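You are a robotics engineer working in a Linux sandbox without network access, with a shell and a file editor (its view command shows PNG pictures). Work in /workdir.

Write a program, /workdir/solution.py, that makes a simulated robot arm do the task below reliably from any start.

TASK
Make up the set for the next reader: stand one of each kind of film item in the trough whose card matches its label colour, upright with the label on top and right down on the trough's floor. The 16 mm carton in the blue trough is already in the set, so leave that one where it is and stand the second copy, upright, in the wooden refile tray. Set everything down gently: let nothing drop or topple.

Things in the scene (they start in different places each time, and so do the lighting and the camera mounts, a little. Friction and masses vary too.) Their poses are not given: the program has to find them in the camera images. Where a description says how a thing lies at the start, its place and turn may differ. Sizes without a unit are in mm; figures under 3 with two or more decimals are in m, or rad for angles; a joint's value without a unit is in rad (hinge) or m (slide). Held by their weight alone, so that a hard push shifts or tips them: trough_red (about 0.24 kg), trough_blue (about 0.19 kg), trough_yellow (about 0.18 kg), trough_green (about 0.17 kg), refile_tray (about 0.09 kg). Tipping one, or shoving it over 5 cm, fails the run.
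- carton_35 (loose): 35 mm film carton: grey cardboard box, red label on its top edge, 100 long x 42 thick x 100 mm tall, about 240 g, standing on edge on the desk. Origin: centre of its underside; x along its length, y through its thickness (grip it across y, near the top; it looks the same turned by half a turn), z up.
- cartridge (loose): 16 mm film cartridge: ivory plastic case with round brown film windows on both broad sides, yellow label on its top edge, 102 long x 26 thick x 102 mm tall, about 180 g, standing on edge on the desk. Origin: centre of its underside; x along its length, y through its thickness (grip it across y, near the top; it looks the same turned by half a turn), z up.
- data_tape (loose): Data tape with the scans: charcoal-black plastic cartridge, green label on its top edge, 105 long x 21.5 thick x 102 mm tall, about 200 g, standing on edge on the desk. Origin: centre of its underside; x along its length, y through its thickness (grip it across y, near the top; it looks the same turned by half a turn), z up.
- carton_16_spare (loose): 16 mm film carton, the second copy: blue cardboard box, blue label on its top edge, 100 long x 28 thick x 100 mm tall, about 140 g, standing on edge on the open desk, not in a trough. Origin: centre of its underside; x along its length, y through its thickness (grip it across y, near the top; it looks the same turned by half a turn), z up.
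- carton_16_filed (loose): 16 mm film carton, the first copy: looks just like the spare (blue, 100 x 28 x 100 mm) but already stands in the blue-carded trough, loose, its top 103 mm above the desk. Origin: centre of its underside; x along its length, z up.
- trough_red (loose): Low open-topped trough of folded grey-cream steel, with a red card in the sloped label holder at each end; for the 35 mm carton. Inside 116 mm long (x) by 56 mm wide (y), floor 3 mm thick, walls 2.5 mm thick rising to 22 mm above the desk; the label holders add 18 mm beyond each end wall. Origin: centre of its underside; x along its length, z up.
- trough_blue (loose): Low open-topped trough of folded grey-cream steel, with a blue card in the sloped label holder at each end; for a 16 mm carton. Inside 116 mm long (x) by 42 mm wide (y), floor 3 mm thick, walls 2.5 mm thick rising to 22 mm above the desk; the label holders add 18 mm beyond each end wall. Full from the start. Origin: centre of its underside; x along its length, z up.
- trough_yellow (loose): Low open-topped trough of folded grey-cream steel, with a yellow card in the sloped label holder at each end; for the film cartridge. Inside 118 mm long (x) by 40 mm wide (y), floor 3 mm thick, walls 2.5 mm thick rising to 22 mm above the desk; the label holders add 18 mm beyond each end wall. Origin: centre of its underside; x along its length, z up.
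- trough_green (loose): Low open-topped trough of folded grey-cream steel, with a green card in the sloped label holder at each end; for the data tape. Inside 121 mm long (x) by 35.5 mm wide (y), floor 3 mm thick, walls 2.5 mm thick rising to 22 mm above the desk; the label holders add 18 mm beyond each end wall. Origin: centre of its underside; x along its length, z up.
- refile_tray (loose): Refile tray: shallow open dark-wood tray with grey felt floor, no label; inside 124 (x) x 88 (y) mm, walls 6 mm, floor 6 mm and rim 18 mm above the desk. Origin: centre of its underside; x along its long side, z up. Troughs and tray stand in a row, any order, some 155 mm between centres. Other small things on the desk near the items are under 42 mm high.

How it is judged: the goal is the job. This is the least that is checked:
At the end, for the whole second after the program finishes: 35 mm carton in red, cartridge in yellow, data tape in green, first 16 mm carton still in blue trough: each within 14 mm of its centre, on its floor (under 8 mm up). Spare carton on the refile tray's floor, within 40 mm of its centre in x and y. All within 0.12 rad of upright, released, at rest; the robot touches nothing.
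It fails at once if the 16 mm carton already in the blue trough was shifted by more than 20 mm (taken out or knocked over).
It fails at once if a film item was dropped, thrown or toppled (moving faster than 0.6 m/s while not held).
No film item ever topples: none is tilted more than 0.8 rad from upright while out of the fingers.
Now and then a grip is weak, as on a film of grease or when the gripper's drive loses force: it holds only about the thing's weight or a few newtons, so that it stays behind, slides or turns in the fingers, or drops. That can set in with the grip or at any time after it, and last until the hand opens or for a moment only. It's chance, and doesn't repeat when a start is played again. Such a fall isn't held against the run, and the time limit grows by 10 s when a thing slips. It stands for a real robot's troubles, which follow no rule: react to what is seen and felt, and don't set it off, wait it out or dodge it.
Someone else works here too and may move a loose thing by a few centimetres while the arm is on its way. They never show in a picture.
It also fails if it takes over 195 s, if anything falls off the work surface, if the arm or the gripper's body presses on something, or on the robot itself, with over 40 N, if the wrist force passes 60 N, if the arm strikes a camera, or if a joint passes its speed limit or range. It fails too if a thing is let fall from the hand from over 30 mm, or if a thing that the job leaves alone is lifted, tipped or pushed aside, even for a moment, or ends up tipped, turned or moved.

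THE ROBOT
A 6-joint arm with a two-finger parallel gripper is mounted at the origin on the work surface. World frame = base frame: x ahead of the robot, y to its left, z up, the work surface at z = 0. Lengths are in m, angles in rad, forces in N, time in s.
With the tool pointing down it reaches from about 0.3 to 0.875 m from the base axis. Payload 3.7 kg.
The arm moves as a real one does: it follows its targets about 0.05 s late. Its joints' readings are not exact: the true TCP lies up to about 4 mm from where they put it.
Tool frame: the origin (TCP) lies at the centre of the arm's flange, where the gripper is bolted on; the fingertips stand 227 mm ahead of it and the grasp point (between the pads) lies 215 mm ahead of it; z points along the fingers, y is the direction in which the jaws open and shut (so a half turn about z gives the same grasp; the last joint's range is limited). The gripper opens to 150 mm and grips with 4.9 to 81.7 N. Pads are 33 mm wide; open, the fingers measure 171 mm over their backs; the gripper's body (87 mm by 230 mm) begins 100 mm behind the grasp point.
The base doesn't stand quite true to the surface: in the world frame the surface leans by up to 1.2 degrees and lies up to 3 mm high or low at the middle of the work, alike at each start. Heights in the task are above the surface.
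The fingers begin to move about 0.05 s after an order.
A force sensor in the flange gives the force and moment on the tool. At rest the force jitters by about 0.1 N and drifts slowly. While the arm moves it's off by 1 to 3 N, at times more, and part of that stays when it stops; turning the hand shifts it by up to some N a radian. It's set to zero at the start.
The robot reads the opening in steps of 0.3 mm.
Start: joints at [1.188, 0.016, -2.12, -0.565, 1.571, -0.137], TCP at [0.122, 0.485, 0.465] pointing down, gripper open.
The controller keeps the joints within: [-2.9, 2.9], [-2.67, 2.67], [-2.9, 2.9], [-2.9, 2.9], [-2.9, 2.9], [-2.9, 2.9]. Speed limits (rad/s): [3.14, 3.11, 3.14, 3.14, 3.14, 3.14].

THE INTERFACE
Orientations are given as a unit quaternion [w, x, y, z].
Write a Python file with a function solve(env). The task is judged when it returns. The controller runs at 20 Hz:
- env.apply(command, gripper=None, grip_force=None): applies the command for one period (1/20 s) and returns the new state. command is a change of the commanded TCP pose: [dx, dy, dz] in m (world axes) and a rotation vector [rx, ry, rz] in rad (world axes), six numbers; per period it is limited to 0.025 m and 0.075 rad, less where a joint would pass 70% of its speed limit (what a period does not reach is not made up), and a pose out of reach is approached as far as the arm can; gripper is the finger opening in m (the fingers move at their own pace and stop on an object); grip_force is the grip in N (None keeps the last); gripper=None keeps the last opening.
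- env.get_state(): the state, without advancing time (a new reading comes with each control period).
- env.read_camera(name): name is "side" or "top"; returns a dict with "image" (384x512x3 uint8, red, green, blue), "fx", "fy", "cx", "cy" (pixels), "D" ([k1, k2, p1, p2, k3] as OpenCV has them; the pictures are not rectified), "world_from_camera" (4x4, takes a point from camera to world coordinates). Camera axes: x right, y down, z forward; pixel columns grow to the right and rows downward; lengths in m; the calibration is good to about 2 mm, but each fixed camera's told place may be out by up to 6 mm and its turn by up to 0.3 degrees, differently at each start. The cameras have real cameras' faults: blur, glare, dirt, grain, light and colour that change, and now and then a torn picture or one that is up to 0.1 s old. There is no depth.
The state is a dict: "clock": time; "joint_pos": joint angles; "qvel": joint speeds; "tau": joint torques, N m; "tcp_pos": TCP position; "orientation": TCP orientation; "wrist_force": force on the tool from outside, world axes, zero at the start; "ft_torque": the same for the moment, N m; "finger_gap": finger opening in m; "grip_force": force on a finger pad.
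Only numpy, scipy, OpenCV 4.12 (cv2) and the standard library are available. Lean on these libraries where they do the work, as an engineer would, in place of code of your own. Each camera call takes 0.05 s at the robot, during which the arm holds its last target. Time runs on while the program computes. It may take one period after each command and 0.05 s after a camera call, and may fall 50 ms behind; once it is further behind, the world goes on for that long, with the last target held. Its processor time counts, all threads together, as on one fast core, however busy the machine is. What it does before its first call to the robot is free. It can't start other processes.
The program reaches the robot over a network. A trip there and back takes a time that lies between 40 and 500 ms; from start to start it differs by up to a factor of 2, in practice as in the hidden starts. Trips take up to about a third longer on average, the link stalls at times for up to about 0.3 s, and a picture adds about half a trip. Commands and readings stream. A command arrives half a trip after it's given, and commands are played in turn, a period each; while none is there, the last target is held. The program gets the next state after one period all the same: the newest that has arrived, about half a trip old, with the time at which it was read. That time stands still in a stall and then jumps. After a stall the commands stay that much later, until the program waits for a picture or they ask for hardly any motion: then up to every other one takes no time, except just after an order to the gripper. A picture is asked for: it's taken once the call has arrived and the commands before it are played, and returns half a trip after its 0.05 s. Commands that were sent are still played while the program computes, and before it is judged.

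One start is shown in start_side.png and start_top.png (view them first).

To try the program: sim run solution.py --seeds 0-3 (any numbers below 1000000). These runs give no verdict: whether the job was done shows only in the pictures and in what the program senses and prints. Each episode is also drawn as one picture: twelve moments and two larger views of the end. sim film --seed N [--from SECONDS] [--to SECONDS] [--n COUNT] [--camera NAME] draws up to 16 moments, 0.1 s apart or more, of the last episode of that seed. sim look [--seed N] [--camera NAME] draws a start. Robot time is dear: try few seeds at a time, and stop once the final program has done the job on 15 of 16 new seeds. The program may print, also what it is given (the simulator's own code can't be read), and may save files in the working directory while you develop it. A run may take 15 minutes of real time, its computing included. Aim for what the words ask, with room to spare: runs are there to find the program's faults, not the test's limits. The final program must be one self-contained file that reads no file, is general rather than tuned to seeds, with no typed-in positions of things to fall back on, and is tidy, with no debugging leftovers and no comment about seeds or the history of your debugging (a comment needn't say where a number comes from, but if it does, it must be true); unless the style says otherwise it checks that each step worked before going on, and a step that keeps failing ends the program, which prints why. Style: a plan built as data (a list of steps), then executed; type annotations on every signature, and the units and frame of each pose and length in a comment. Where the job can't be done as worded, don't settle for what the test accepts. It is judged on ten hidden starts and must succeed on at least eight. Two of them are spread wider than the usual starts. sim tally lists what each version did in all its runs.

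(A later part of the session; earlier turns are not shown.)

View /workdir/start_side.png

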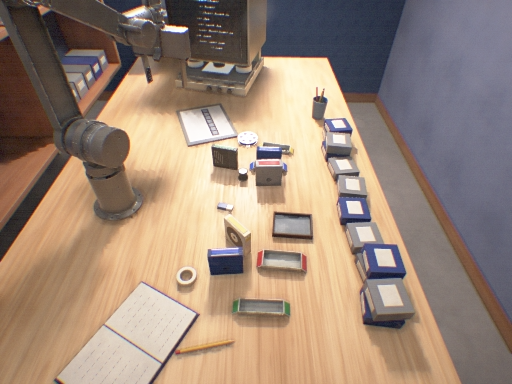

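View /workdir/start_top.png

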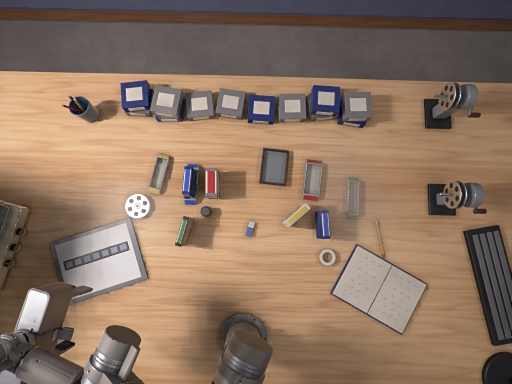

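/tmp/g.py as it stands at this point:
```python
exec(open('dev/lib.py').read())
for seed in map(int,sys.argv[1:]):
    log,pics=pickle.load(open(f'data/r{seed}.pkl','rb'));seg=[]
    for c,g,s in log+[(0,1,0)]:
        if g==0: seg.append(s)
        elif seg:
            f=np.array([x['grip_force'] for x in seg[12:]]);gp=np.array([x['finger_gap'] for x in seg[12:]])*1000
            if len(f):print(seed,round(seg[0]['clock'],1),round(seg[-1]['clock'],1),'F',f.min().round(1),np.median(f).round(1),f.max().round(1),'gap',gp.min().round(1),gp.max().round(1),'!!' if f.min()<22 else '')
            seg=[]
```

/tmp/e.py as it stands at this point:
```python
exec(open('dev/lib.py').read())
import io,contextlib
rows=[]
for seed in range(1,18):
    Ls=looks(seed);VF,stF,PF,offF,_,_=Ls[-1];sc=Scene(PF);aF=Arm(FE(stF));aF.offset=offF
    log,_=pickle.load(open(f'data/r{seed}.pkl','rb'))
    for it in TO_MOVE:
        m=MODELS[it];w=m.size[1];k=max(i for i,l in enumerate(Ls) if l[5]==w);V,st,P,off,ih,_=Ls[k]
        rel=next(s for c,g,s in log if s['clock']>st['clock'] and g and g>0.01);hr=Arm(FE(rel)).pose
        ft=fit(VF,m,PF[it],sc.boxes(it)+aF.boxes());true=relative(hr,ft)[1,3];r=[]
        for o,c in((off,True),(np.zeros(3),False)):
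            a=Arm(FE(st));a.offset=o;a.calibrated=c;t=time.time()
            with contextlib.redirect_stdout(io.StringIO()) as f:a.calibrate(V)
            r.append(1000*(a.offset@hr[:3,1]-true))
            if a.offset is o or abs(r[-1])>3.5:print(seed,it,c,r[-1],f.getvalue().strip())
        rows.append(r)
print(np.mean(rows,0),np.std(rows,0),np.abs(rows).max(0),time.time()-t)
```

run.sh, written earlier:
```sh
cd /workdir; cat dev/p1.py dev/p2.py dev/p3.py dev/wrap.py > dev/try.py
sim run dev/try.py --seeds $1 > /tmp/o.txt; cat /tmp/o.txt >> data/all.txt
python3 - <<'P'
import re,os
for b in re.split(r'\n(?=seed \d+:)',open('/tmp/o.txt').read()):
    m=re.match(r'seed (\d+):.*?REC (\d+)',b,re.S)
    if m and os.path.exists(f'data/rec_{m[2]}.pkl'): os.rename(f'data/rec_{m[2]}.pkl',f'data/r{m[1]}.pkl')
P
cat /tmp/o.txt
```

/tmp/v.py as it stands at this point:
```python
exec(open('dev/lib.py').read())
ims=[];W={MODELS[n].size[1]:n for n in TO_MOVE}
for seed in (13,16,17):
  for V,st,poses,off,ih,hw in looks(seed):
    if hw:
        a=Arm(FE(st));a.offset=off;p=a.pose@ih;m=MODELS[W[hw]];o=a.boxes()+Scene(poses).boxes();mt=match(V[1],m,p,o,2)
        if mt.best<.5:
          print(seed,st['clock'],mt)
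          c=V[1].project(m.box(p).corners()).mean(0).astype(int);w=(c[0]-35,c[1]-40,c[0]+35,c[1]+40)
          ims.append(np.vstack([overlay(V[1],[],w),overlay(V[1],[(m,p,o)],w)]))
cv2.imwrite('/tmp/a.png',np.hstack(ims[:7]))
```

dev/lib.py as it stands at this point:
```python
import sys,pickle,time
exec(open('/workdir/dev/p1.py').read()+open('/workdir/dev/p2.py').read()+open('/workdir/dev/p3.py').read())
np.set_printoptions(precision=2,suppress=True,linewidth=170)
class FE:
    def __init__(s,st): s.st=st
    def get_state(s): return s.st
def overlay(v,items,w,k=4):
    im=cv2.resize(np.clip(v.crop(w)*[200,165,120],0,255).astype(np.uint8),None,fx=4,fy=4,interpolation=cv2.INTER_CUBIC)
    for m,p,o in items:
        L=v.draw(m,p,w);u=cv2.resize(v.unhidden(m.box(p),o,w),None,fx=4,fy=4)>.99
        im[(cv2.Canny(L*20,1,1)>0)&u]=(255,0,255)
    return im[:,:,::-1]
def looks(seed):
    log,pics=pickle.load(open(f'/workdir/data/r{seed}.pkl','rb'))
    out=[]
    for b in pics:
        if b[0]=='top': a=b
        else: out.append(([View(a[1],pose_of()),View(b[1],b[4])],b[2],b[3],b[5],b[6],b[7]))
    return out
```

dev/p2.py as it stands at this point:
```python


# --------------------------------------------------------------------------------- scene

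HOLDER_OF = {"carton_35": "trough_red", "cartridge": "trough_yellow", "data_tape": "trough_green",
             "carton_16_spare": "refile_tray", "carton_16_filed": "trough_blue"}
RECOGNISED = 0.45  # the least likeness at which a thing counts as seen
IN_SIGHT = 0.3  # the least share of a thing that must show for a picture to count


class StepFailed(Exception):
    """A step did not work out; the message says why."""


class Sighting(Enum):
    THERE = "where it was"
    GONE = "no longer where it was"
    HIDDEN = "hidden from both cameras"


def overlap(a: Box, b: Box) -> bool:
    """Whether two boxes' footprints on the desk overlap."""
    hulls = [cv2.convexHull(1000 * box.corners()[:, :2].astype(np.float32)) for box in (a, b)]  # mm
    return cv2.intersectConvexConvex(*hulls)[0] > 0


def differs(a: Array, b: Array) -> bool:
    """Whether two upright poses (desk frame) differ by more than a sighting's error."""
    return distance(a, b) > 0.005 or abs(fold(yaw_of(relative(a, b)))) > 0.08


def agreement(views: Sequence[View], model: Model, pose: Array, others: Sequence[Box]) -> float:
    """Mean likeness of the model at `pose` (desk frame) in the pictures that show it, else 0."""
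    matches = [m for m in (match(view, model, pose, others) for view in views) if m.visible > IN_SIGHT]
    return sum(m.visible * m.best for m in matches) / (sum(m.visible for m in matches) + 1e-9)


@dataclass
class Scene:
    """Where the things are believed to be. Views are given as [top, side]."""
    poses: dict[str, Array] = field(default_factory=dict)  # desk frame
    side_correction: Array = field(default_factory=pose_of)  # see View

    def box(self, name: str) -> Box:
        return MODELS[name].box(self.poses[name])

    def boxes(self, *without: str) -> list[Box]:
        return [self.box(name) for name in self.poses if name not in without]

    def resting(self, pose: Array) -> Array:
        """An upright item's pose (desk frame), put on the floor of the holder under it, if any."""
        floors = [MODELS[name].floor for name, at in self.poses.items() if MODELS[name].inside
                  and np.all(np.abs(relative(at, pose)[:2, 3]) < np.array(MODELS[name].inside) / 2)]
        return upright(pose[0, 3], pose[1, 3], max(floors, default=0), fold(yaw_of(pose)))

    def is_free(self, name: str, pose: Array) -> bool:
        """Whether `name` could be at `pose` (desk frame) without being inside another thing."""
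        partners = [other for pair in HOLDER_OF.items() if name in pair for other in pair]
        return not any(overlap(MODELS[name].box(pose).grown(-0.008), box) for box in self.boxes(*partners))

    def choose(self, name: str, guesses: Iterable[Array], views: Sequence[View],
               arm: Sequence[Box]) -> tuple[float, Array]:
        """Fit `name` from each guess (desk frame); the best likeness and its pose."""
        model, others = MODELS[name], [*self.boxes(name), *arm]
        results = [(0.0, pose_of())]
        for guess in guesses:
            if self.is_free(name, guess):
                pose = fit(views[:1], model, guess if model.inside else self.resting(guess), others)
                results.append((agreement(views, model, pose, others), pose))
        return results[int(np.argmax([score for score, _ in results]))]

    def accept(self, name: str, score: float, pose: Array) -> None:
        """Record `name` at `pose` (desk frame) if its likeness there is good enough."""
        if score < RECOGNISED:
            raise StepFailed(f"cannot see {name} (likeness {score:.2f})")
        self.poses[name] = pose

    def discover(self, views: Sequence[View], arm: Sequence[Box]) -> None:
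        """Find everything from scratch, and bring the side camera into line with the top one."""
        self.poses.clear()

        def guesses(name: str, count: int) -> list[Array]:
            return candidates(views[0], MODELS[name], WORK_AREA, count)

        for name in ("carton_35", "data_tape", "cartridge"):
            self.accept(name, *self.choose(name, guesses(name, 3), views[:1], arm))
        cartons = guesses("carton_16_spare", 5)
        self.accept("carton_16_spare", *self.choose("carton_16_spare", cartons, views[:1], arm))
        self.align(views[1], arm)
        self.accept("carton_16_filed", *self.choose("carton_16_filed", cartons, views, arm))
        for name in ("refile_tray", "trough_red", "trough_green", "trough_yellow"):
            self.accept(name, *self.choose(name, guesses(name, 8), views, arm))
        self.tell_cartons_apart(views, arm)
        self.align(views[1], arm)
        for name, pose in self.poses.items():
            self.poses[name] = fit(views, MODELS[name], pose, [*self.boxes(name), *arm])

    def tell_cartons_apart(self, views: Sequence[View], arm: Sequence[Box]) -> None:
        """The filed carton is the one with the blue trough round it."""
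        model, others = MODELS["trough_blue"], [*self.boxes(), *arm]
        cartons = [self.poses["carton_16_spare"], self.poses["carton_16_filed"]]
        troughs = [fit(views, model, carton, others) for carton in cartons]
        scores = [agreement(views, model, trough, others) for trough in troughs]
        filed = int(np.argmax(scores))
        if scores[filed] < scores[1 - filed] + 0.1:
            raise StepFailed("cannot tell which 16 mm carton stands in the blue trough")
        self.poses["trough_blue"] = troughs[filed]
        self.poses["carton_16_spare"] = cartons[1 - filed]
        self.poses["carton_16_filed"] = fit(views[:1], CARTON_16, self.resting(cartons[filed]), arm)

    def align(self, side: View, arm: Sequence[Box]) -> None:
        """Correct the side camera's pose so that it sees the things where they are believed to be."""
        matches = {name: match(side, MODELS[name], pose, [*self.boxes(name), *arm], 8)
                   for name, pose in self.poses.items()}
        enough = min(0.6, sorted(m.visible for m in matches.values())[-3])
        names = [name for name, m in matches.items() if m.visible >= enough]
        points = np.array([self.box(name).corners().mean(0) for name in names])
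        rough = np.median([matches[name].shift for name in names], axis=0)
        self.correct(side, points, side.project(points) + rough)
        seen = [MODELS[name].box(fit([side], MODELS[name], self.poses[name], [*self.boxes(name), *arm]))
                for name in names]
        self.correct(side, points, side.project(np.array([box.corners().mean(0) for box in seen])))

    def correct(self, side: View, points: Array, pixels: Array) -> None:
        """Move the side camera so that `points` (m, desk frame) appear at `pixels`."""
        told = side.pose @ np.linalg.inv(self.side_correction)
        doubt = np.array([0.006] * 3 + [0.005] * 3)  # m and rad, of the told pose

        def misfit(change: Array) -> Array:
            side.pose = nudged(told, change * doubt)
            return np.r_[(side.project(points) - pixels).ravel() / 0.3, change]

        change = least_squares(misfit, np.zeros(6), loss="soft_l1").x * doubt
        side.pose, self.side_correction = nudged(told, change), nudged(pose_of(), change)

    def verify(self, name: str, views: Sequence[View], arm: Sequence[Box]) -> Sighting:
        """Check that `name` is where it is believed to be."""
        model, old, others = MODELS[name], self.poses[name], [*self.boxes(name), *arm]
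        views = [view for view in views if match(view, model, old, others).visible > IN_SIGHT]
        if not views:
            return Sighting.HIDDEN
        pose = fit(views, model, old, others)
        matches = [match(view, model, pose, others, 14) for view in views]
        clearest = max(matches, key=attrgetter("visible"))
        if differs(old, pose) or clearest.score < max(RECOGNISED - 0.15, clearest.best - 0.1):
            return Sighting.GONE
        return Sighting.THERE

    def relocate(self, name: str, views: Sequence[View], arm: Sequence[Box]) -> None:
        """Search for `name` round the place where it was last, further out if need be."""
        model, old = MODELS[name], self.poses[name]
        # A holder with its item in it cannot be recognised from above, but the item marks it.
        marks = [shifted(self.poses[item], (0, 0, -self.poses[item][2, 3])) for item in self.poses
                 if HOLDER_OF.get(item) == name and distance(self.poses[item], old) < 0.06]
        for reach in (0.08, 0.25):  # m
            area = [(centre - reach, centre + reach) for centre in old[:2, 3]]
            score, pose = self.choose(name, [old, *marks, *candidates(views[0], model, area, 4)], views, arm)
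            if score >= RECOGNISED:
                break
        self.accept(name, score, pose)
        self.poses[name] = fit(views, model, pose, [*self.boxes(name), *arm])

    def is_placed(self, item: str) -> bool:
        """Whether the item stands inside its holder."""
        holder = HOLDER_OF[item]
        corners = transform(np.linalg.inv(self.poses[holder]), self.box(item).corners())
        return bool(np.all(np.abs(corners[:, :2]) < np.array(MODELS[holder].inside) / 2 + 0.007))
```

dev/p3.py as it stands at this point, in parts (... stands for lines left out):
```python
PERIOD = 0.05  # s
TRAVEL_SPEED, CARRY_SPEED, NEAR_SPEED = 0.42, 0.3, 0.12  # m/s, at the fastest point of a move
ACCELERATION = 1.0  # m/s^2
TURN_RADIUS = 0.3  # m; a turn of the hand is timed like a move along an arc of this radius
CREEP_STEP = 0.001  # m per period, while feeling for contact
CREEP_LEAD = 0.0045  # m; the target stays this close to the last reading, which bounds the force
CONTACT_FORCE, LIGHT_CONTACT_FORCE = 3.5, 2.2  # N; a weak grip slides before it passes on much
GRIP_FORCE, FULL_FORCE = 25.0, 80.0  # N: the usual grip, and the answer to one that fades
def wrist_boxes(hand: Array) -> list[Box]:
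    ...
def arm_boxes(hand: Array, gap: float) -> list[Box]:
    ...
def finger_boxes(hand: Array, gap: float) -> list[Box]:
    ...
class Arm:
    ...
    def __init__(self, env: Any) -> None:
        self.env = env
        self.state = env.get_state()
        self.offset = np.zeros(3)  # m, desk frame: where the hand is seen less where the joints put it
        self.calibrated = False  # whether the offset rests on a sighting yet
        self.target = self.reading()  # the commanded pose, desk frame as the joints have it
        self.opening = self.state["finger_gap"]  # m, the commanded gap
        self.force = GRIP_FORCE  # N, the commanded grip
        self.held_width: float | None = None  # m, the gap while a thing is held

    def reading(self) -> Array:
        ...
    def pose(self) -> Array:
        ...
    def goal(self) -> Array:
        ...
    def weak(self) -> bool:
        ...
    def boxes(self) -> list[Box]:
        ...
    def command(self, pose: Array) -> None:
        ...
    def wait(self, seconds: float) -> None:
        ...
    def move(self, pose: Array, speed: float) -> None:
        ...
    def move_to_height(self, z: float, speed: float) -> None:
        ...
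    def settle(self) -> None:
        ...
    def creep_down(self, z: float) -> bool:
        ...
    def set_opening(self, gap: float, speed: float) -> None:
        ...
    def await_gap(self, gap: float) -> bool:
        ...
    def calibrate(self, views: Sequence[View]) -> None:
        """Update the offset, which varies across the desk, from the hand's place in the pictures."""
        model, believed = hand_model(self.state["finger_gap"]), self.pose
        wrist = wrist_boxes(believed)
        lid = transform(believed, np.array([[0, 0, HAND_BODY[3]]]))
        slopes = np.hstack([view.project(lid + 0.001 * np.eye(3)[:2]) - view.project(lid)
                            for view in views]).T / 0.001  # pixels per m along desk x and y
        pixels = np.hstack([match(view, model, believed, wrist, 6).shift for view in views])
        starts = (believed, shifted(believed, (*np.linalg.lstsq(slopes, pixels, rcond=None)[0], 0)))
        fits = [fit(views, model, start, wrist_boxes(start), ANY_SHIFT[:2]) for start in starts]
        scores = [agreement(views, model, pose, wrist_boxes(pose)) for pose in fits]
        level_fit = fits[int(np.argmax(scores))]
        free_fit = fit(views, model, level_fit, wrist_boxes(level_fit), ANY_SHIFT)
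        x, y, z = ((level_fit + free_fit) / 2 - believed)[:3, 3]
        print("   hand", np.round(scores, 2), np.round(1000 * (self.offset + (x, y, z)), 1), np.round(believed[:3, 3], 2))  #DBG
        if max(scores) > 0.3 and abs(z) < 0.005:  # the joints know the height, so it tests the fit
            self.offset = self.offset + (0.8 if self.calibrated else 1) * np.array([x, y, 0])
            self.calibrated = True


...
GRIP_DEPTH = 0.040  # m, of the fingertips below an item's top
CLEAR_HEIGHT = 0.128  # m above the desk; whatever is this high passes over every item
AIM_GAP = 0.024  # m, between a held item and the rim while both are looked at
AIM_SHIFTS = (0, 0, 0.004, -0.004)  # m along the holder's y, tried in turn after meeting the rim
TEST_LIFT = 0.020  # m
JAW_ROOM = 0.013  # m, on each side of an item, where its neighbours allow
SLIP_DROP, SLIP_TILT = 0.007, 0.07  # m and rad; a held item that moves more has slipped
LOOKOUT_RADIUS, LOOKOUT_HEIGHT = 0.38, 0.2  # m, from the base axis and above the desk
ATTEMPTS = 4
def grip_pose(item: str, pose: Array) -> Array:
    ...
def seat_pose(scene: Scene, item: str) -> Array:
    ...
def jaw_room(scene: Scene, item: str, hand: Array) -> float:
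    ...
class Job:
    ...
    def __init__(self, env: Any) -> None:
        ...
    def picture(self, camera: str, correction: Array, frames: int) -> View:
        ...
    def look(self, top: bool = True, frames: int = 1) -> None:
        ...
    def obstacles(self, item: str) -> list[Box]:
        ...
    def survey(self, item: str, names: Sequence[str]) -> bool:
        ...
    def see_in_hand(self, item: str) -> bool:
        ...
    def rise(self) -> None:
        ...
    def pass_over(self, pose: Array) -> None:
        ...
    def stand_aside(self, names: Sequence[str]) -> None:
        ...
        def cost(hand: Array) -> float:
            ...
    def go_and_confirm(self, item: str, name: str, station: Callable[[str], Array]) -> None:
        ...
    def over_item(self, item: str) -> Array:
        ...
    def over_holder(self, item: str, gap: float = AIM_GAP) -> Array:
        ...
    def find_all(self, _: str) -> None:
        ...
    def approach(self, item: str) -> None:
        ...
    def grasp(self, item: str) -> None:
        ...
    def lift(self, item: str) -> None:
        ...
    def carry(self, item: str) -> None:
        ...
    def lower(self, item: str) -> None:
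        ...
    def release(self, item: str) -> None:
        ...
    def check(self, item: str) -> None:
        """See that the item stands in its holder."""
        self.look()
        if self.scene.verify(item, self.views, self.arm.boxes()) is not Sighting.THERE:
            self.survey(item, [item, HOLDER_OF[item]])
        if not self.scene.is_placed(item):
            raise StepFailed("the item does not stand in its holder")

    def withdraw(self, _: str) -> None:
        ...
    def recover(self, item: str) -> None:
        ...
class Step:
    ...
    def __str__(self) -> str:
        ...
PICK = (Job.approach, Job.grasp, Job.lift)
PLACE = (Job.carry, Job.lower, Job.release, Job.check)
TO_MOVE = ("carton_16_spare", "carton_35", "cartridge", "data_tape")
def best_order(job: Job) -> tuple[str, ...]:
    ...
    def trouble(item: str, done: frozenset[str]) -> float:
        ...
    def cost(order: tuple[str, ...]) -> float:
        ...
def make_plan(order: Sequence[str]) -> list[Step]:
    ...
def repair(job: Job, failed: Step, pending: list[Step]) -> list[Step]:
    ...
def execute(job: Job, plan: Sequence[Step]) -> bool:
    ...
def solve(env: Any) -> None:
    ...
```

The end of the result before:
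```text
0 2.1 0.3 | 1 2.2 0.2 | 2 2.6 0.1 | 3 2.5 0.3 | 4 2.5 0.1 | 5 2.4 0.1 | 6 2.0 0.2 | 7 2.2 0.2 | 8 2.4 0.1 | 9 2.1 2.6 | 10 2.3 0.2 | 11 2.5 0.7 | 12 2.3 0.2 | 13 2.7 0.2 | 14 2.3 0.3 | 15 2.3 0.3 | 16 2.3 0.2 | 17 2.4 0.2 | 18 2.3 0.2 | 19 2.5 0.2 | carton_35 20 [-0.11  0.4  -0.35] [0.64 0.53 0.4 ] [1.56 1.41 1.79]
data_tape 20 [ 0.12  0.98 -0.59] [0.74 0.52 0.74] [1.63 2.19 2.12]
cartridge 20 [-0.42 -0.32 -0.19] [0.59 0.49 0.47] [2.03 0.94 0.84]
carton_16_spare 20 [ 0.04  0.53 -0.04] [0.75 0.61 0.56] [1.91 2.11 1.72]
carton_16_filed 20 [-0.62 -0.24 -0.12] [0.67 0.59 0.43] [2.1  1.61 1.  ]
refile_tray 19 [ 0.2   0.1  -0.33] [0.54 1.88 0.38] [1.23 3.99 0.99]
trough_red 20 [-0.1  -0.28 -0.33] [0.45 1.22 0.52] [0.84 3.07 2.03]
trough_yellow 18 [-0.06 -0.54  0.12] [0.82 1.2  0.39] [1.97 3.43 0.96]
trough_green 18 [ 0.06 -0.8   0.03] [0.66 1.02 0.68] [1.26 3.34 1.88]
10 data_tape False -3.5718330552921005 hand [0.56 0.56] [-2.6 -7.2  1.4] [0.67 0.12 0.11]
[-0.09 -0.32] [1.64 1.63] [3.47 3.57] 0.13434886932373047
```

```bash
cd /workdir; cat > dev/f.sh <<'E'
grep -vE '^\s+[0-9.]+ (grasp|lift|carry|lower|release|check|find_all|approach|withdraw)|REC|THERE.\]$|  hand |  closed |printed:|drawn|touch True -?[01]\.|FINAL carton_16_filed' | awk '!/inhand/{print;next}{s=$0;gsub(/[][]/," ",s);split(s,a," ");if(a[4]<-5||a[4]>6||a[5]>.06||a[5]<-.06)print}'
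E
cat > dev/build.sh <<'E'
cd /workdir; cat dev/p1.py dev/p2.py dev/p3.py | grep -v '#DBG' > solution.py
E
bash dev/build.sh; bash dev/run.sh 20-27 | bash dev/f.sh; python3 /tmp/g.py $(seq 20 27) | grep '!!'
```

```text
seed 20: ran (83.19 s, 6.1 s of it while the program computed)
  peaks (forces smoothed over 0.04 s; joint_speed as a share of its limit): {'wrist_N': 17.43, 'joint_speed': 0.34}; upsets: ['carton_35 was moved 26 mm at 14.8 s']
       inhand [ -1.4   0.  -19.2] -0.025 0.63 0.61
        ['carton_35'] ['GONE']
    carton_35 is 27 mm from where it was
       inhand [-1.4 -0.  -6.9] -0.013 0.61 0.62
    the set is made up
    FINAL carton_35 [1.  3.3] -0.3 0.81
    FINAL cartridge [1.8 1.7] 0.0 0.71
    FINAL data_tape [-1.2  3.4] 1.7 0.82
    FINAL carton_16_spare [-1.2 -1.4] 0.3 0.8
seed 21: ran (88.92 s, 6.6 s of it while the program computed)
  peaks (forces smoothed over 0.04 s; joint_speed as a share of its limit): {'wrist_N': 19.64, 'joint_speed': 0.33}
    data_tape is 6 mm from where it was
       inhand [ -1.7   0.  -20.3] -0.013 0.64 0.3
    carton_35 has slipped in the fingers
    lift carton_35 failed: the grip was too weak to trust
    48.8 recover carton_35
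    the set is made up
    FINAL carton_35 [1.1 2. ] -0.7 0.85
    FINAL cartridge [1.  0.8] -0.8 0.74
    FINAL data_tape [-3.1  3.5] 1.2 0.84
    FINAL carton_16_spare [ 0.5 -0.2] 0.4 0.78
seed 22: ran (89.78 s, 6.88 s of it while the program computed)
  peaks (forces smoothed over 0.04 s; joint_speed as a share of its limit): {'wrist_N': 18.38, 'joint_speed': 0.35}
        ['trough_green'] ['GONE']
        ['refile_tray'] ['GONE']
    carton_16_spare is 6 mm from where it was
    the set is made up
    FINAL carton_35 [-2.6  0.9] 0.8 0.85
    FINAL cartridge [1.4 4.1] 0.6 0.76
    FINAL data_tape [1.3 6. ] 1.3 0.77
    FINAL carton_16_spare [ 4.7 -5.8] 0.1 0.83
seed 23: ran (81.37 s, 6.52 s of it while the program computed)
  peaks (forces smoothed over 0.04 s; joint_speed as a share of its limit): {'wrist_N': 23.28, 'joint_speed': 0.31}; upsets: ['carton_35 was moved 27 mm at 4.8 s']
       inhand [3.6 0.  3.5] 0.068 0.6 0.59
    cartridge is 5 mm from where it was
    trough_yellow is 6 mm from where it was
        ['carton_35'] ['GONE']
    carton_35 is 27 mm from where it was
       inhand [-0.4  0.   6.2] 0.026 0.72 0.72
    the set is made up
    FINAL carton_35 [1.  1.9] 0.2 0.9
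    FINAL cartridge [-0.7 -3.1] -5.7 0.7
    FINAL data_tape [-0.3  0.6] -0.6 0.7
    FINAL carton_16_spare [-1.7 -4.9] -0.8 0.86
seed 24: ran (88.73 s, 8.56 s of it while the program computed)
  peaks (forces smoothed over 0.04 s; joint_speed as a share of its limit): {'wrist_N': 21.54, 'joint_speed': 0.3}; upsets: ['carton_35 was moved 35 mm at 12.2 s']
       inhand [-1.2  0.   7.1] -0.02 0.5 0.5
       touch True 14.3
    lower cartridge failed: the item met something 14 mm above the floor
    18.5 recover cartridge
        ['carton_35'] ['GONE']
    carton_35 is 34 mm from where it was
        ['trough_red'] ['GONE']
       inhand [ -2.3   0.  -10.5] -0.009 0.4 0.49
    the set is made up
    FINAL carton_35 [-1.7  1.9] -0.4 0.79
    FINAL cartridge [-0.9  4.3] -2.6 0.69
    FINAL data_tape [ 2.7 -0.6] 0.9 0.79
    FINAL carton_16_spare [-0.3 -0.1] 0.5 0.79
seed 25: ran (69.03 s, 6.37 s of it while the program computed)
  peaks (forces smoothed over 0.04 s; joint_speed as a share of its limit): {'wrist_N': 20.51, 'joint_speed': 0.3}
    the set is made up
    FINAL carton_35 [-0.1  0.4] -0.1 0.86
    FINAL cartridge [-1.7  0.9] 1.6 0.72
    FINAL data_tape [-0.7  0.9] -0.4 0.73
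    FINAL carton_16_spare [-1.4 -1.3] -0.4 0.83
seed 26: ran (89.5 s, 11.58 s of it while the program computed)
  peaks (forces smoothed over 0.04 s; joint_speed as a share of its limit): {'wrist_N': 24.15, 'joint_speed': 0.32}
    find_all failed: cannot tell which 16 mm carton stands in the blue trough
    find_all failed: cannot tell which 16 mm carton stands in the blue trough
    the grip faded to 0 N; squeezing harder
    lift data_tape failed: the grip was too weak to trust
    34.2 recover data_tape
       inhand [ -5.1  -0.  -10.9] -0.02 0.43 0.42
       touch True -3.0
    the set is made up
    FINAL carton_35 [-1.   2.2] 0.8 0.6
    FINAL cartridge [-0.9  2.3] -0.2 0.69
    FINAL data_tape [-2.5  2.5] -1.2 0.68
    FINAL carton_16_spare [ 1.3 -0.6] -0.5 0.75
seed 27: ran (80.71 s, 6.86 s of it while the program computed)
  peaks (forces smoothed over 0.04 s; joint_speed as a share of its limit): {'wrist_N': 27.3, 'joint_speed': 0.35}; upsets: ['carton_35 was moved 32 mm at 5.4 s']
    carton_16_spare is 7 mm from where it was
        ['carton_35'] ['GONE']
    carton_35 is 32 mm from where it was
    carton_35 is 6 mm from where it was
       touch True -3.1
    the set is made up
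    FINAL carton_35 [-3.8 -1.1] 1.2 0.86
    FINAL cartridge [-1.7 -0. ] -0.3 0.73
    FINAL data_tape [-0.  -0.3] 0.2 0.73
    FINAL carton_16_spare [-3.6 -2.8] 0.7 0.82
8 run
```

```bash
cd /workdir; for s in 20 23 24 26; do awk "/^seed $s: /{p=1;print;next} /^seed/{p=0} p" /tmp/o.txt | head -$([ $s = 26 ] && echo 50 || echo 34) | grep -v -E 'grasp|release|REC|printed|peaks'; done
cat > /tmp/v.py <<'E'
exec(open('dev/lib.py').read())
ims=[]
for seed in (26,24):
    log,pics=pickle.load(open(f'data/r{seed}.pkl','rb'))
    ims.append(np.hstack([cv2.resize(pics[0][1]['image'][100:290,110:400,::-1],None,fx=3.5,fy=3.5,interpolation=cv2.INTER_CUBIC),cv2.resize(pics[2][1]['image'][120:310,160:370,::-1],None,fx=3.5,fy=3.5,interpolation=cv2.INTER_CUBIC)]))
cv2.imwrite('/tmp/a.png',np.vstack(ims))
E
python3 /tmp/v.py
```

View /tmp/a.png

```text
seed 20: ran (83.19 s, 6.1 s of it while the program computed)
    0.0 find_all
    1.2 approach carton_16_spare
       hand [0.66 0.66] [-1.5 -2.1 -0. ] [0.53 0.2  0.13]
        ['carton_16_spare'] ['THERE']
    9.8 lift carton_16_spare
       closed 0.2 -3.7
       inhand [0.3 0.  2.3] -0.003 0.71 0.71
    11.2 carry carton_16_spare
       hand [0.62 0.62] [-1.2 -4.7 -0.4] [ 0.67 -0.27  0.1 ]
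        ['refile_tray'] ['THERE']
       inhand [ 1.4 -0.  -0. ] 0.019 0.74 0.73
    16.7 lower carton_16_spare
       touch True -0.5
    20.8 check carton_16_spare
    21.5 approach data_tape
       hand [0.65 0.65] [-2.4 -3.1 -0.1] [ 0.54 -0.15  0.13]
        ['data_tape', 'carton_16_filed'] ['THERE', 'THERE']
    26.4 lift data_tape
       closed -0.1 -0.9
       inhand [ -1.4   0.  -19.2] -0.025 0.63 0.61
    27.8 carry data_tape
       hand [0.54 0.54] [-0.3 -5.3  0.6] [0.69 0.15 0.11]
        ['trough_green'] ['THERE']
       inhand [-3.5 -0.   0.5] -0.009 0.73 0.74
    32.3 lower data_tape
       touch True -0.3
seed 23: ran (81.37 s, 6.52 s of it while the program computed)
    0.0 find_all
    1.1 approach cartridge
       hand [0.68 0.68] [-0.3 -4.2  0.9] [0.49 0.28 0.13]
        ['cartridge'] ['THERE']
    9.2 lift cartridge
       closed 0.9 -2.0
       inhand [3.6 0.  3.5] 0.068 0.6 0.59
    10.5 carry cartridge
       hand [0.74 0.74] [-2.4 -5.6 -0.7] [ 0.62 -0.2   0.11]
        ['trough_yellow', 'carton_16_spare'] ['THERE', 'THERE']
       inhand [-1.3  0.   0.3] 0.008 0.69 0.68
    15.9 lower cartridge
       touch True -0.9
    20.3 check cartridge
    cartridge is 5 mm from where it was
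    trough_yellow is 6 mm from where it was
    22.9 approach carton_16_spare
       hand [0.72 0.72] [-2.6 -4.4 -0.2] [ 0.58 -0.29  0.13]
        ['carton_16_spare', 'cartridge'] ['THERE', 'THERE']
    28.2 lift carton_16_spare
       closed 1.5 0.7
       inhand [-0.6 -0.   0.7] -0.008 0.79 0.8
    29.5 carry carton_16_spare
       hand [0.55 0.55] [ 1.7 -5.9  0.9] [0.57 0.4  0.1 ]
        ['refile_tray'] ['THERE']
       inhand [-1.3  0.  -0.1] 0.0 0.7 0.7
    36.0 lower carton_16_spare
seed 24: ran (88.73 s, 8.56 s of it while the program computed)
    0.0 find_all
    0.9 approach cartridge
       hand [0.61 0.61] [-5.2  1.6  2.8] [0.44 0.36 0.13]
        ['cartridge'] ['THERE']
    8.9 lift cartridge
       closed 1.3 -4.0
       inhand [-1.2  0.   7.1] -0.02 0.5 0.5
    10.1 carry cartridge
       hand [0.7 0.7] [-6.4  5.4  1.1] [ 0.53 -0.36  0.11]
        ['trough_yellow'] ['THERE']
       inhand [-0.9  0.   5.7] -0.012 0.57 0.57
    16.7 lower cartridge
       touch True 14.3
    lower cartridge failed: the item met something 14 mm above the floor
    18.5 recover cartridge
       inhand [-1.  -0.   4.7] -0.003 0.56 0.56
    21.5 carry cartridge
       hand [0.7 0.7] [-6.3  6.4  0.4] [ 0.53 -0.36  0.11]
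        ['trough_yellow'] ['THERE']
       inhand [-0.4  0.   3.1] -0.006 0.58 0.58
    24.5 lower cartridge
       touch True -1.0
    28.6 check cartridge
    31.1 approach carton_16_spare
       hand [0.61 0.61] [-6.8  8.6  1.4] [ 0.53 -0.14  0.13]
        ['carton_16_spare', 'data_tape'] ['THERE', 'THERE']
    36.0 lift carton_16_spare
seed 26: ran (89.5 s, 11.58 s of it while the program computed)
    0.0 find_all
    find_all failed: cannot tell which 16 mm carton stands in the blue trough
    1.0 find_all
    find_all failed: cannot tell which 16 mm carton stands in the blue trough
    4.1 find_all
    7.1 approach carton_35
       hand [0.48 0.48] [-7.1  4.8 -0.3] [0.5  0.16 0.13]
        ['carton_35'] ['THERE']
    15.8 lift carton_35
       closed -2.6 -3.8
       inhand [-0.1  0.  -0. ] -0.005 0.49 0.49
    17.0 carry carton_35
       hand [0.62 0.62] [-4.  -1.9  0.5] [0.62 0.32 0.11]
        ['trough_red'] ['THERE']
       inhand [-4.   0.  -2.5] -0.006 0.46 0.47
    20.6 lower carton_35
       touch True -0.1
    24.7 check carton_35
    25.3 approach data_tape
       hand [0.56 0.56] [-7.3 -1.2  1.9] [0.46 0.26 0.13]
        ['data_tape'] ['THERE']
    29.8 lift data_tape
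    the grip faded to 0 N; squeezing harder
       closed -0.6 2.0
       inhand [-1.   0.   3.4] -0.025 0.72 0.69
    lift data_tape failed: the grip was too weak to trust
    34.2 recover data_tape
    35.9 approach data_tape
       hand [0.56 0.56] [-7.4 -1.2  1.5] [0.46 0.26 0.13]
        ['data_tape'] ['THERE']
    40.7 lift data_tape
       closed -0.3 0.9
       inhand [-0.9 -0.   4.3] -0.024 0.72 0.71
    42.0 carry data_tape
       hand [0.57 0.57] [-8.7 -1.   1. ] [0.7  0.01 0.11]
        ['trough_green'] ['THERE']
       inhand [ -5.1  -0.  -10.9] -0.02 0.43 0.42
    46.4 lower data_tape
       touch True -0.9
    50.6 check data_tape
    53.2 approach carton_16_spare
```

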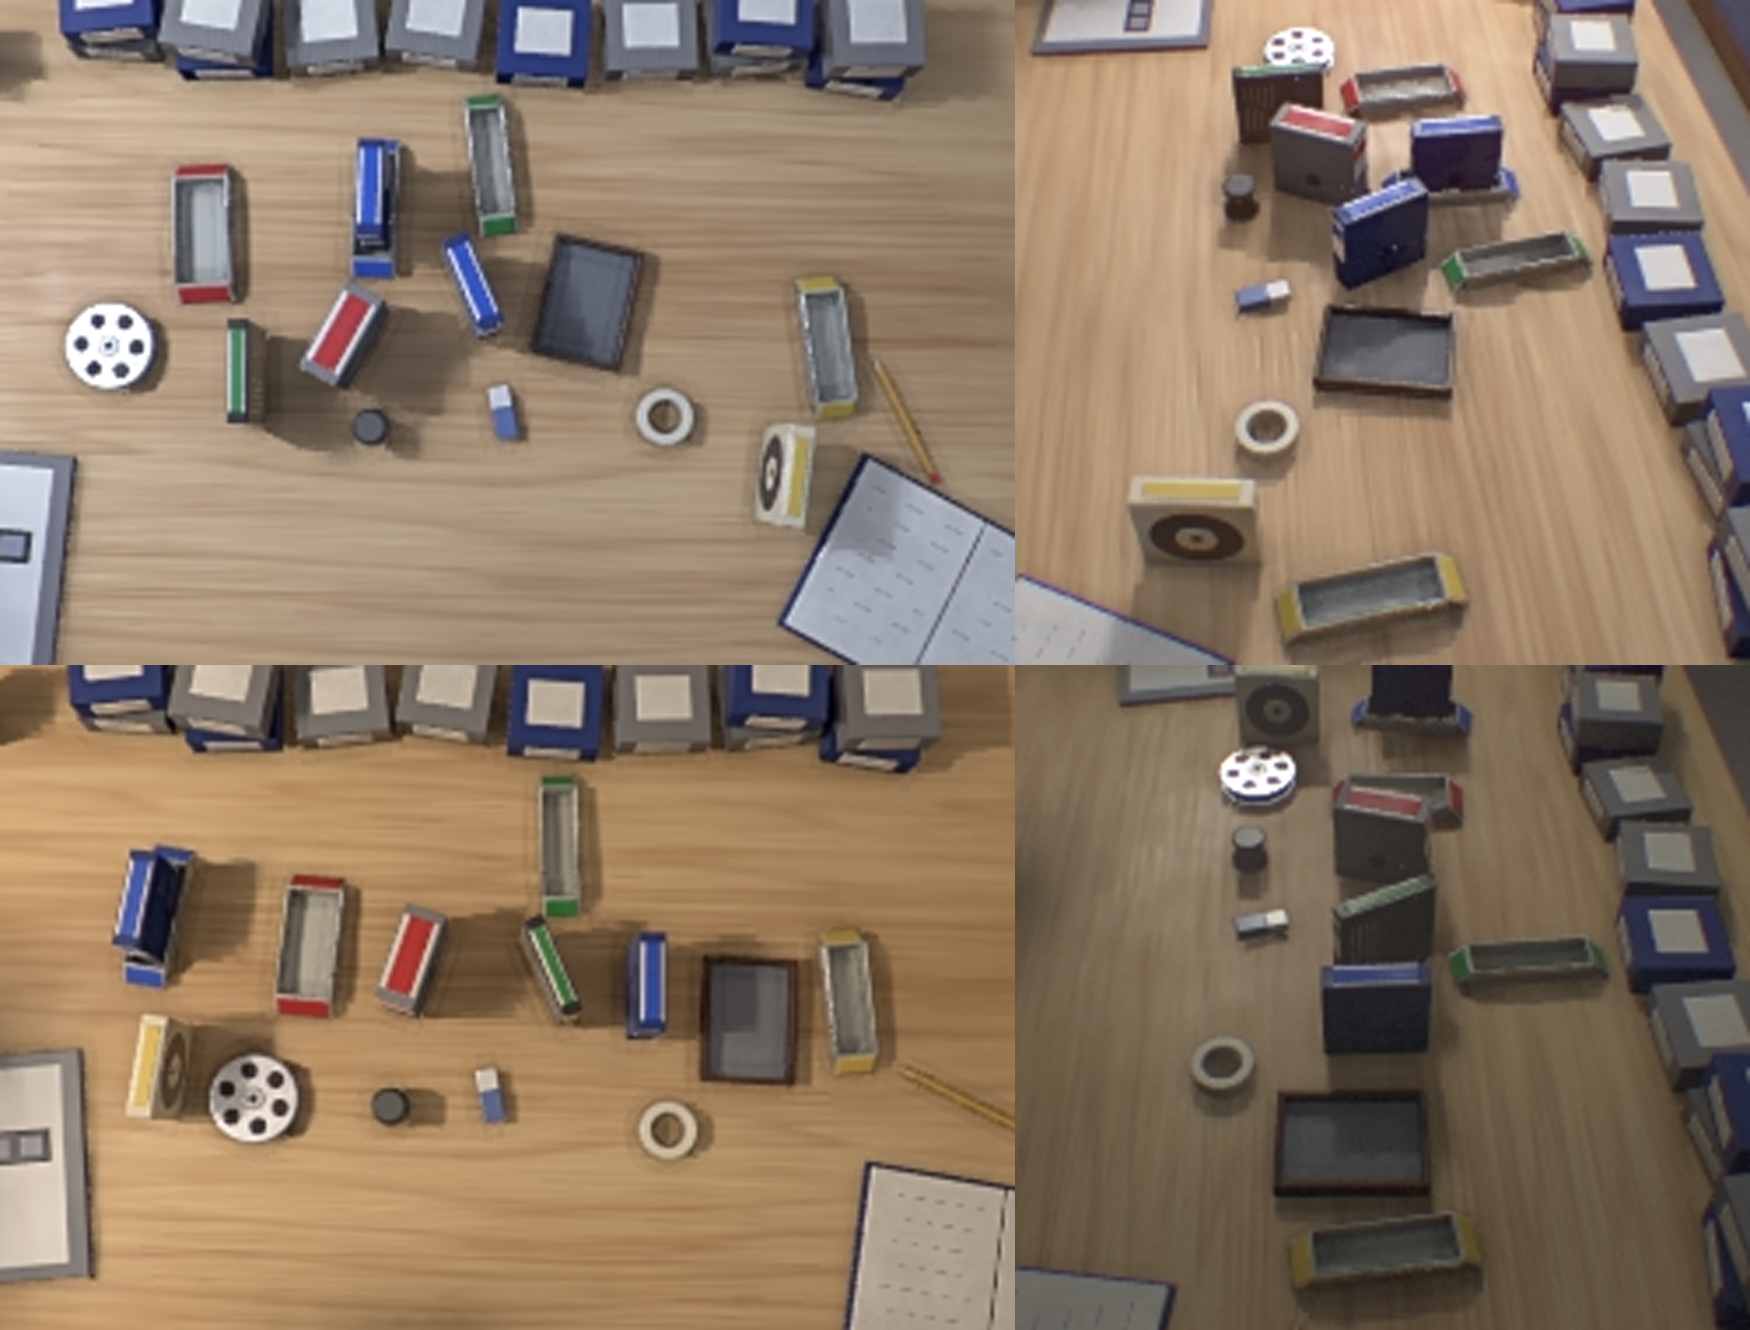

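```bash
cd /workdir; cat > /tmp/e.py <<'E'
exec(open('dev/lib.py').read())
import io,contextlib
rows=[]
def raw(V,st,off):
    a=Arm(FE(st));a.offset=off;a.calibrated=False
    with contextlib.redirect_stdout(io.StringIO()) as f:a.calibrate(V)
    return a.offset
W={MODELS[n].size[1]:n for n in TO_MOVE}
for seed in list(range(1,18))+list(range(20,28)):
    Ls=looks(seed);VF,stF,PF,offF,_,_=Ls[-1];sc=Scene(PF);aF=Arm(FE(stF));aF.offset=offF
    log,_=pickle.load(open(f'data/r{seed}.pkl','rb'))
    for it in TO_MOVE:
        m=MODELS[it];w=m.size[1];k=max(i for i,l in enumerate(Ls) if l[5]==w and (i==0 or l[0][0] is not Ls[i-1][0][0]));V,st,P,off,ih,_=Ls[k]
        rel=next(s for c,g,s in log if s['clock']>st['clock'] and g and g>0.01);hr=Arm(FE(rel)).pose
        ft=fit(VF,m,PF[it],sc.boxes(it)+aF.boxes());true=relative(hr,ft)[1,3];o=raw(V,st,off)
        rows.append([seed,0,*hr[:2,3],yaw_of(hr),1000*(o@hr[:3,1]-true),1000*true,1000*((hr@ih)[0,3]+o[0]-ft[0,3])])
        if seed>=4:
            k=min(i for i,l in enumerate(Ls) if l[5]==w);V,st,P,off,ih,_=Ls[k];o=raw(Ls[k-1][0],Ls[k-1][1],off)
            h=Arm(FE(st)).pose;hh=shifted(h,off);s=fit(V[1:],m,hh@ih,Scene(P).boxes()+arm_boxes(hh,w),ON_DESK[:2]);true=relative(h,s)[1,3]
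            rows.append([seed,1,*h[:2,3],yaw_of(h),1000*(o@h[:3,1]-true),1000*true,0])
R=np.array(rows);np.save('/tmp/R.npy',R)
for kind in(0,1):
  r=R[R[:,1]==kind];A=np.c_[np.ones(len(r)),r[:,2]-.55,r[:,3],r[:,4]]
  for col in(5,6,7):
    c=np.linalg.lstsq(A,r[:,col])[0];print(kind,col,c,r[:,col].std().round(2),(r[:,col]-A@c).std().round(2),np.abs(r[:,col]-A@c).max().round(1))
E
OMP_NUM_THREADS=1 python3 /tmp/e.py
cat > /tmp/b.py <<'E'
exec(open('dev/lib.py').read())
def blue(views,pose,others):
    m=MODELS['trough_blue'];cards=[k for k,f in enumerate(m.faces,1) if f.colour==BLUE];out=[]
    for v in views:
        w=v.window(m.box(pose),2);wt=to_pixels(np.isin(v.draw(m,pose,w),cards).astype(np.float32))*v.unhidden(m.box(pose),others,w)
        im=v.crop(w);out.append(((wt*(im[...,2]-im[...,0])).sum(),wt.sum()))
    return sum(o[0] for o in out)/(sum(o[1] for o in out)+1)
for seed in list(range(1,18))+list(range(20,28)):
    Ls=looks(seed);P=Ls[-1][2];log,pics=pickle.load(open(f'data/r{seed}.pkl','rb'));k=next(p for p in pics if len(p[3])==10);P=k[3]
    V=[View(pics[0][1],pose_of()),View(next(p for p in pics if p[0]=='side')[1],k[4])];o=Scene(P).boxes('trough_blue');m=MODELS['trough_blue'];r=[]
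    for n in('carton_16_filed','carton_16_spare'):
        c=upright(*P[n][:2,3],0,yaw_of(P[n]));t=fit(V,m,c,o);r+=[agreement(V,m,t,o),blue(V,c,o),blue(V,t,o)]
    print(seed,np.array(r))
E
OMP_NUM_THREADS=1 python3 /tmp/b.py
```

```text
0 5 [-0.21  0.59  4.41 -1.01] 1.61 1.22 4.7
0 6 [  0.56 -12.79 -10.22   8.02] 4.54 3.6 8.1
0 7 [2.49 4.67 1.27 1.74] 1.6 1.52 4.7
1 5 [ 0.68  3.34  1.49 -1.49] 2.11 2.05 7.2
1 6 [ 0.28 -0.09 -3.03  2.91] 3.86 3.74 9.2
1 7 [0. 0. 0. 0.] 0.0 0.0 0.0
1 [0.74 0.51 0.54 0.09 0.01 0.  ]
2 [0.8  0.64 0.67 0.   0.01 0.01]
3 [ 0.67  0.59  0.59  0.04 -0.02 -0.02]
4 [ 0.7   0.64  0.69  0.01 -0.05 -0.05]
5 [0.   0.56 0.59 0.   0.04 0.05]
6 [ 0.79  0.52  0.57  0.   -0.04 -0.04]
7 [ 0.78  0.56  0.6   0.05 -0.01 -0.01]
8 [ 0.8   0.63  0.64  0.03 -0.01 -0.01]
9 [0.67 0.63 0.63 0.   0.01 0.03]
10 [ 0.76  0.43  0.46  0.03 -0.03 -0.03]
11 [ 0.64  0.49  0.51  0.02 -0.06 -0.06]
12 [ 0.69  0.65  0.66  0.06 -0.03 -0.03]
13 [ 0.71  0.66  0.67  0.05 -0.01 -0.01]
14 [ 0.79  0.63  0.63  0.01 -0.03 -0.03]
15 [ 0.64  0.54  0.54  0.   -0.01  0.01]
16 [ 0.71  0.64  0.64  0.02 -0.04 -0.04]
17 [ 0.73  0.68  0.69 -0.02  0.   -0.02]
20 [ 0.74  0.68  0.69  0.   -0.01  0.  ]
21 [ 0.77  0.64  0.65 -0.01 -0.03 -0.03]
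22 [ 0.78  0.54  0.58 -0.1  -0.04 -0.04]
23 [ 0.71  0.67  0.68  0.05 -0.05 -0.05]
24 [ 0.71  0.69  0.7   0.09 -0.04 -0.04]
25 [ 0.72  0.49  0.52  0.23 -0.03 -0.02]
26 [ 0.07 -0.01 -0.01  0.    0.65  0.66]
27 [ 0.74  0.74  0.79  0.02 -0.03 -0.02]
```

```bash
cd /workdir; cp $(ls -t pics/film_*_26.png | head -1) /tmp/a.png
```

View /tmp/a.png

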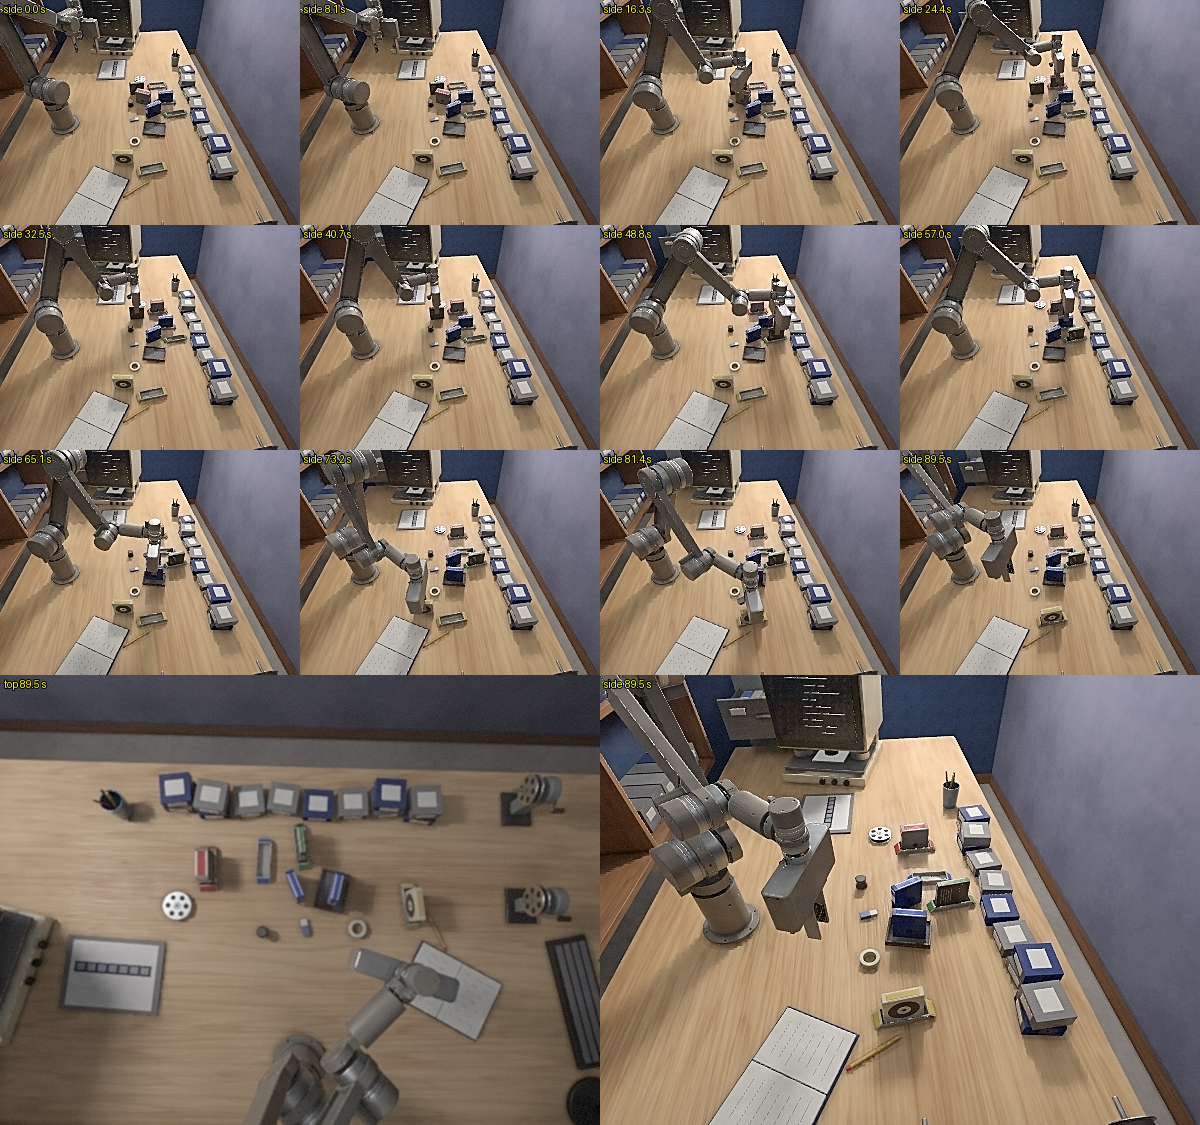

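```bash
cd /workdir; python3 - <<'E'
s=open('dev/p2.py').read()
s=s.replace('''    """Mean likeness of the model at `pose` (desk frame) in the pictures that show it, else 0."""
    matches = [m for m in (match(view, model, pose, others) for view in views) if m.visible > IN_SIGHT]
    return sum(m.visible * m.best for m in matches) / (sum(m.visible for m in matches) + 1e-9)
''','''    """Likeness of the model at `pose` (desk frame), each picture counting by how much it shows."""
    matches = [match(view, model, pose, others) for view in views]
    return sum(m.visible * m.best for m in matches) / max(sum(m.visible for m in matches), 0.2)


def card_blueness(views: Sequence[View], pose: Array, others: Sequence[Box]) -> float:
    """Blue less red where the blue trough's cards would show if it stood at `pose` (desk frame)."""
    model, total, pixels = MODELS["trough_blue"], 0.0, 1.0
    cards = [number for number, face in enumerate(model.faces, 1) if face.colour == BLUE]
    for view in views:
        window = view.window(model.box(pose), 2)
        weight = to_pixels(np.isin(view.draw(model, pose, window), cards).astype(np.float32))
        weight *= view.unhidden(model.box(pose), others, window)
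        total += (weight * (view.crop(window) @ (-1, 0, 1))).sum()
        pixels += weight.sum()
    return total / pixels
''')
s=s.replace('''the one with the blue trough round it."""
        model, others = MODELS["trough_blue"], [*self.boxes(), *arm]''','''the one with a blue card beyond each end."""
        others = [*self.boxes(), *arm]''')
s=s.replace('''        troughs = [fit(views, model, carton, others) for carton in cartons]
        scores = [agreement(views, model, trough, others) for trough in troughs]
''','''        scores = [card_blueness(views, carton, others) for carton in cartons]
''')
s=s.replace("scores[filed] < scores[1 - filed] + 0.1","scores[filed] < max(scores[1 - filed], 0) + 0.1")
s=s.replace('''= troughs[filed]''','''= fit(views, MODELS["trough_blue"], cartons[filed], others)''')
open('dev/p2.py','w').write(s)
s=open('dev/p3.py').read()
s=s.replace('''            self.survey(item, [item, HOLDER_OF[item]])
        if not''','''            self.survey(item, [item])
        if not self.scene.is_placed(item):  # the two may have been moved together
            self.survey(item, [HOLDER_OF[item]])
        if not''')
s=s.replace('''        self.calibrated = False  # whether the offset rests on a sighting yet
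''','')
s=s.replace('''(0.8 if self.calibrated else 1) * np.array([x, y, 0])
            self.calibrated = True''','(x, y, 0)')
open('dev/p3.py','w').write(s)
s=open('/tmp/e.py').read()
s=s.replace("rows=[]\n","rows=[];HAND_BODY=eval(sys.argv[1]);print(HAND_BODY)\n").replace("for col in(5,6,7)","for col in(5,)")
open('/tmp/e2.py','w').write(s)
E
export OMP_NUM_THREADS=1; i=0; for d in "(.052,.2265,.126,.222)" "(.052,.2265,.126,.225)" "(.052,.229,.126,.225)" "(.052,.224,.126,.225)"; do i=$((i+1)); python3 /tmp/e2.py "$d" > /tmp/e$i.txt & done; wait; cat /tmp/e[1-4].txt
cat > /tmp/d.py <<'E'
exec(open('dev/lib.py').read())
import io,contextlib
for seed in list(range(1,18))+list(range(20,28)):
    log,pics=pickle.load(open(f'data/r{seed}.pkl','rb'));P=next(p for p in pics if len(p[3])==10)[3]
    V=[View(pics[0][1],pose_of()),View(next(p for p in pics if p[0]=='side')[1],pose_of())];sc=Scene();sc.discover(V,Arm(FE(pics[0][2])).boxes())
    print(seed,{n:round(1000*distance(P[n],p),1) for n,p in sc.poses.items() if distance(P[n],p)>.002},round(min(agreement(V,MODELS[n],p,sc.boxes(n)) for n,p in sc.poses.items()),2))
E
python3 /tmp/d.py
```

```text
(0.052, 0.2265, 0.126, 0.222)
0 5 [-0.21  0.59  4.41 -1.01] 1.61 1.22 4.7
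1 5 [ 0.68  3.38  1.51 -1.51] 2.11 2.05 7.2
(0.052, 0.2265, 0.126, 0.225)
0 5 [-0.88  1.37  4.22 -0.96] 1.69 1.35 5.4
1 5 [-0.16  1.93  0.37 -1.54] 2.15 2.1 6.9
(0.052, 0.229, 0.126, 0.225)
0 5 [-0.48 -0.81  4.   -1.63] 1.62 1.3 5.4
1 5 [-0.27 -2.02  0.95 -2.32] 2.42 2.32 8.5
(0.052, 0.224, 0.126, 0.225)
0 5 [-1.55  4.21  3.53 -1.72] 1.8 1.55 6.3
1 5 [-0.43  5.2  -1.58 -1.14] 2.88 2.81 15.0
1 {} 0.69
2 {} 0.67
3 {} 0.59
4 {} 0.51
5 {} 0.57
6 {} 0.63
7 {} 0.59
8 {} 0.68
9 {} 0.65
10 {} 0.66
11 {} 0.53
12 {} 0.63
13 {} 0.7
14 {} 0.62
15 {} 0.63
16 {} 0.64
17 {} 0.69
20 {} 0.64
21 {} 0.66
22 {} 0.7
23 {} 0.67
24 {} 0.65
25 {} 0.66
26 {'carton_16_spare': 142.3, 'carton_16_filed': 142.7, 'trough_blue': 143.6} 0.65
27 {} 0.67
```

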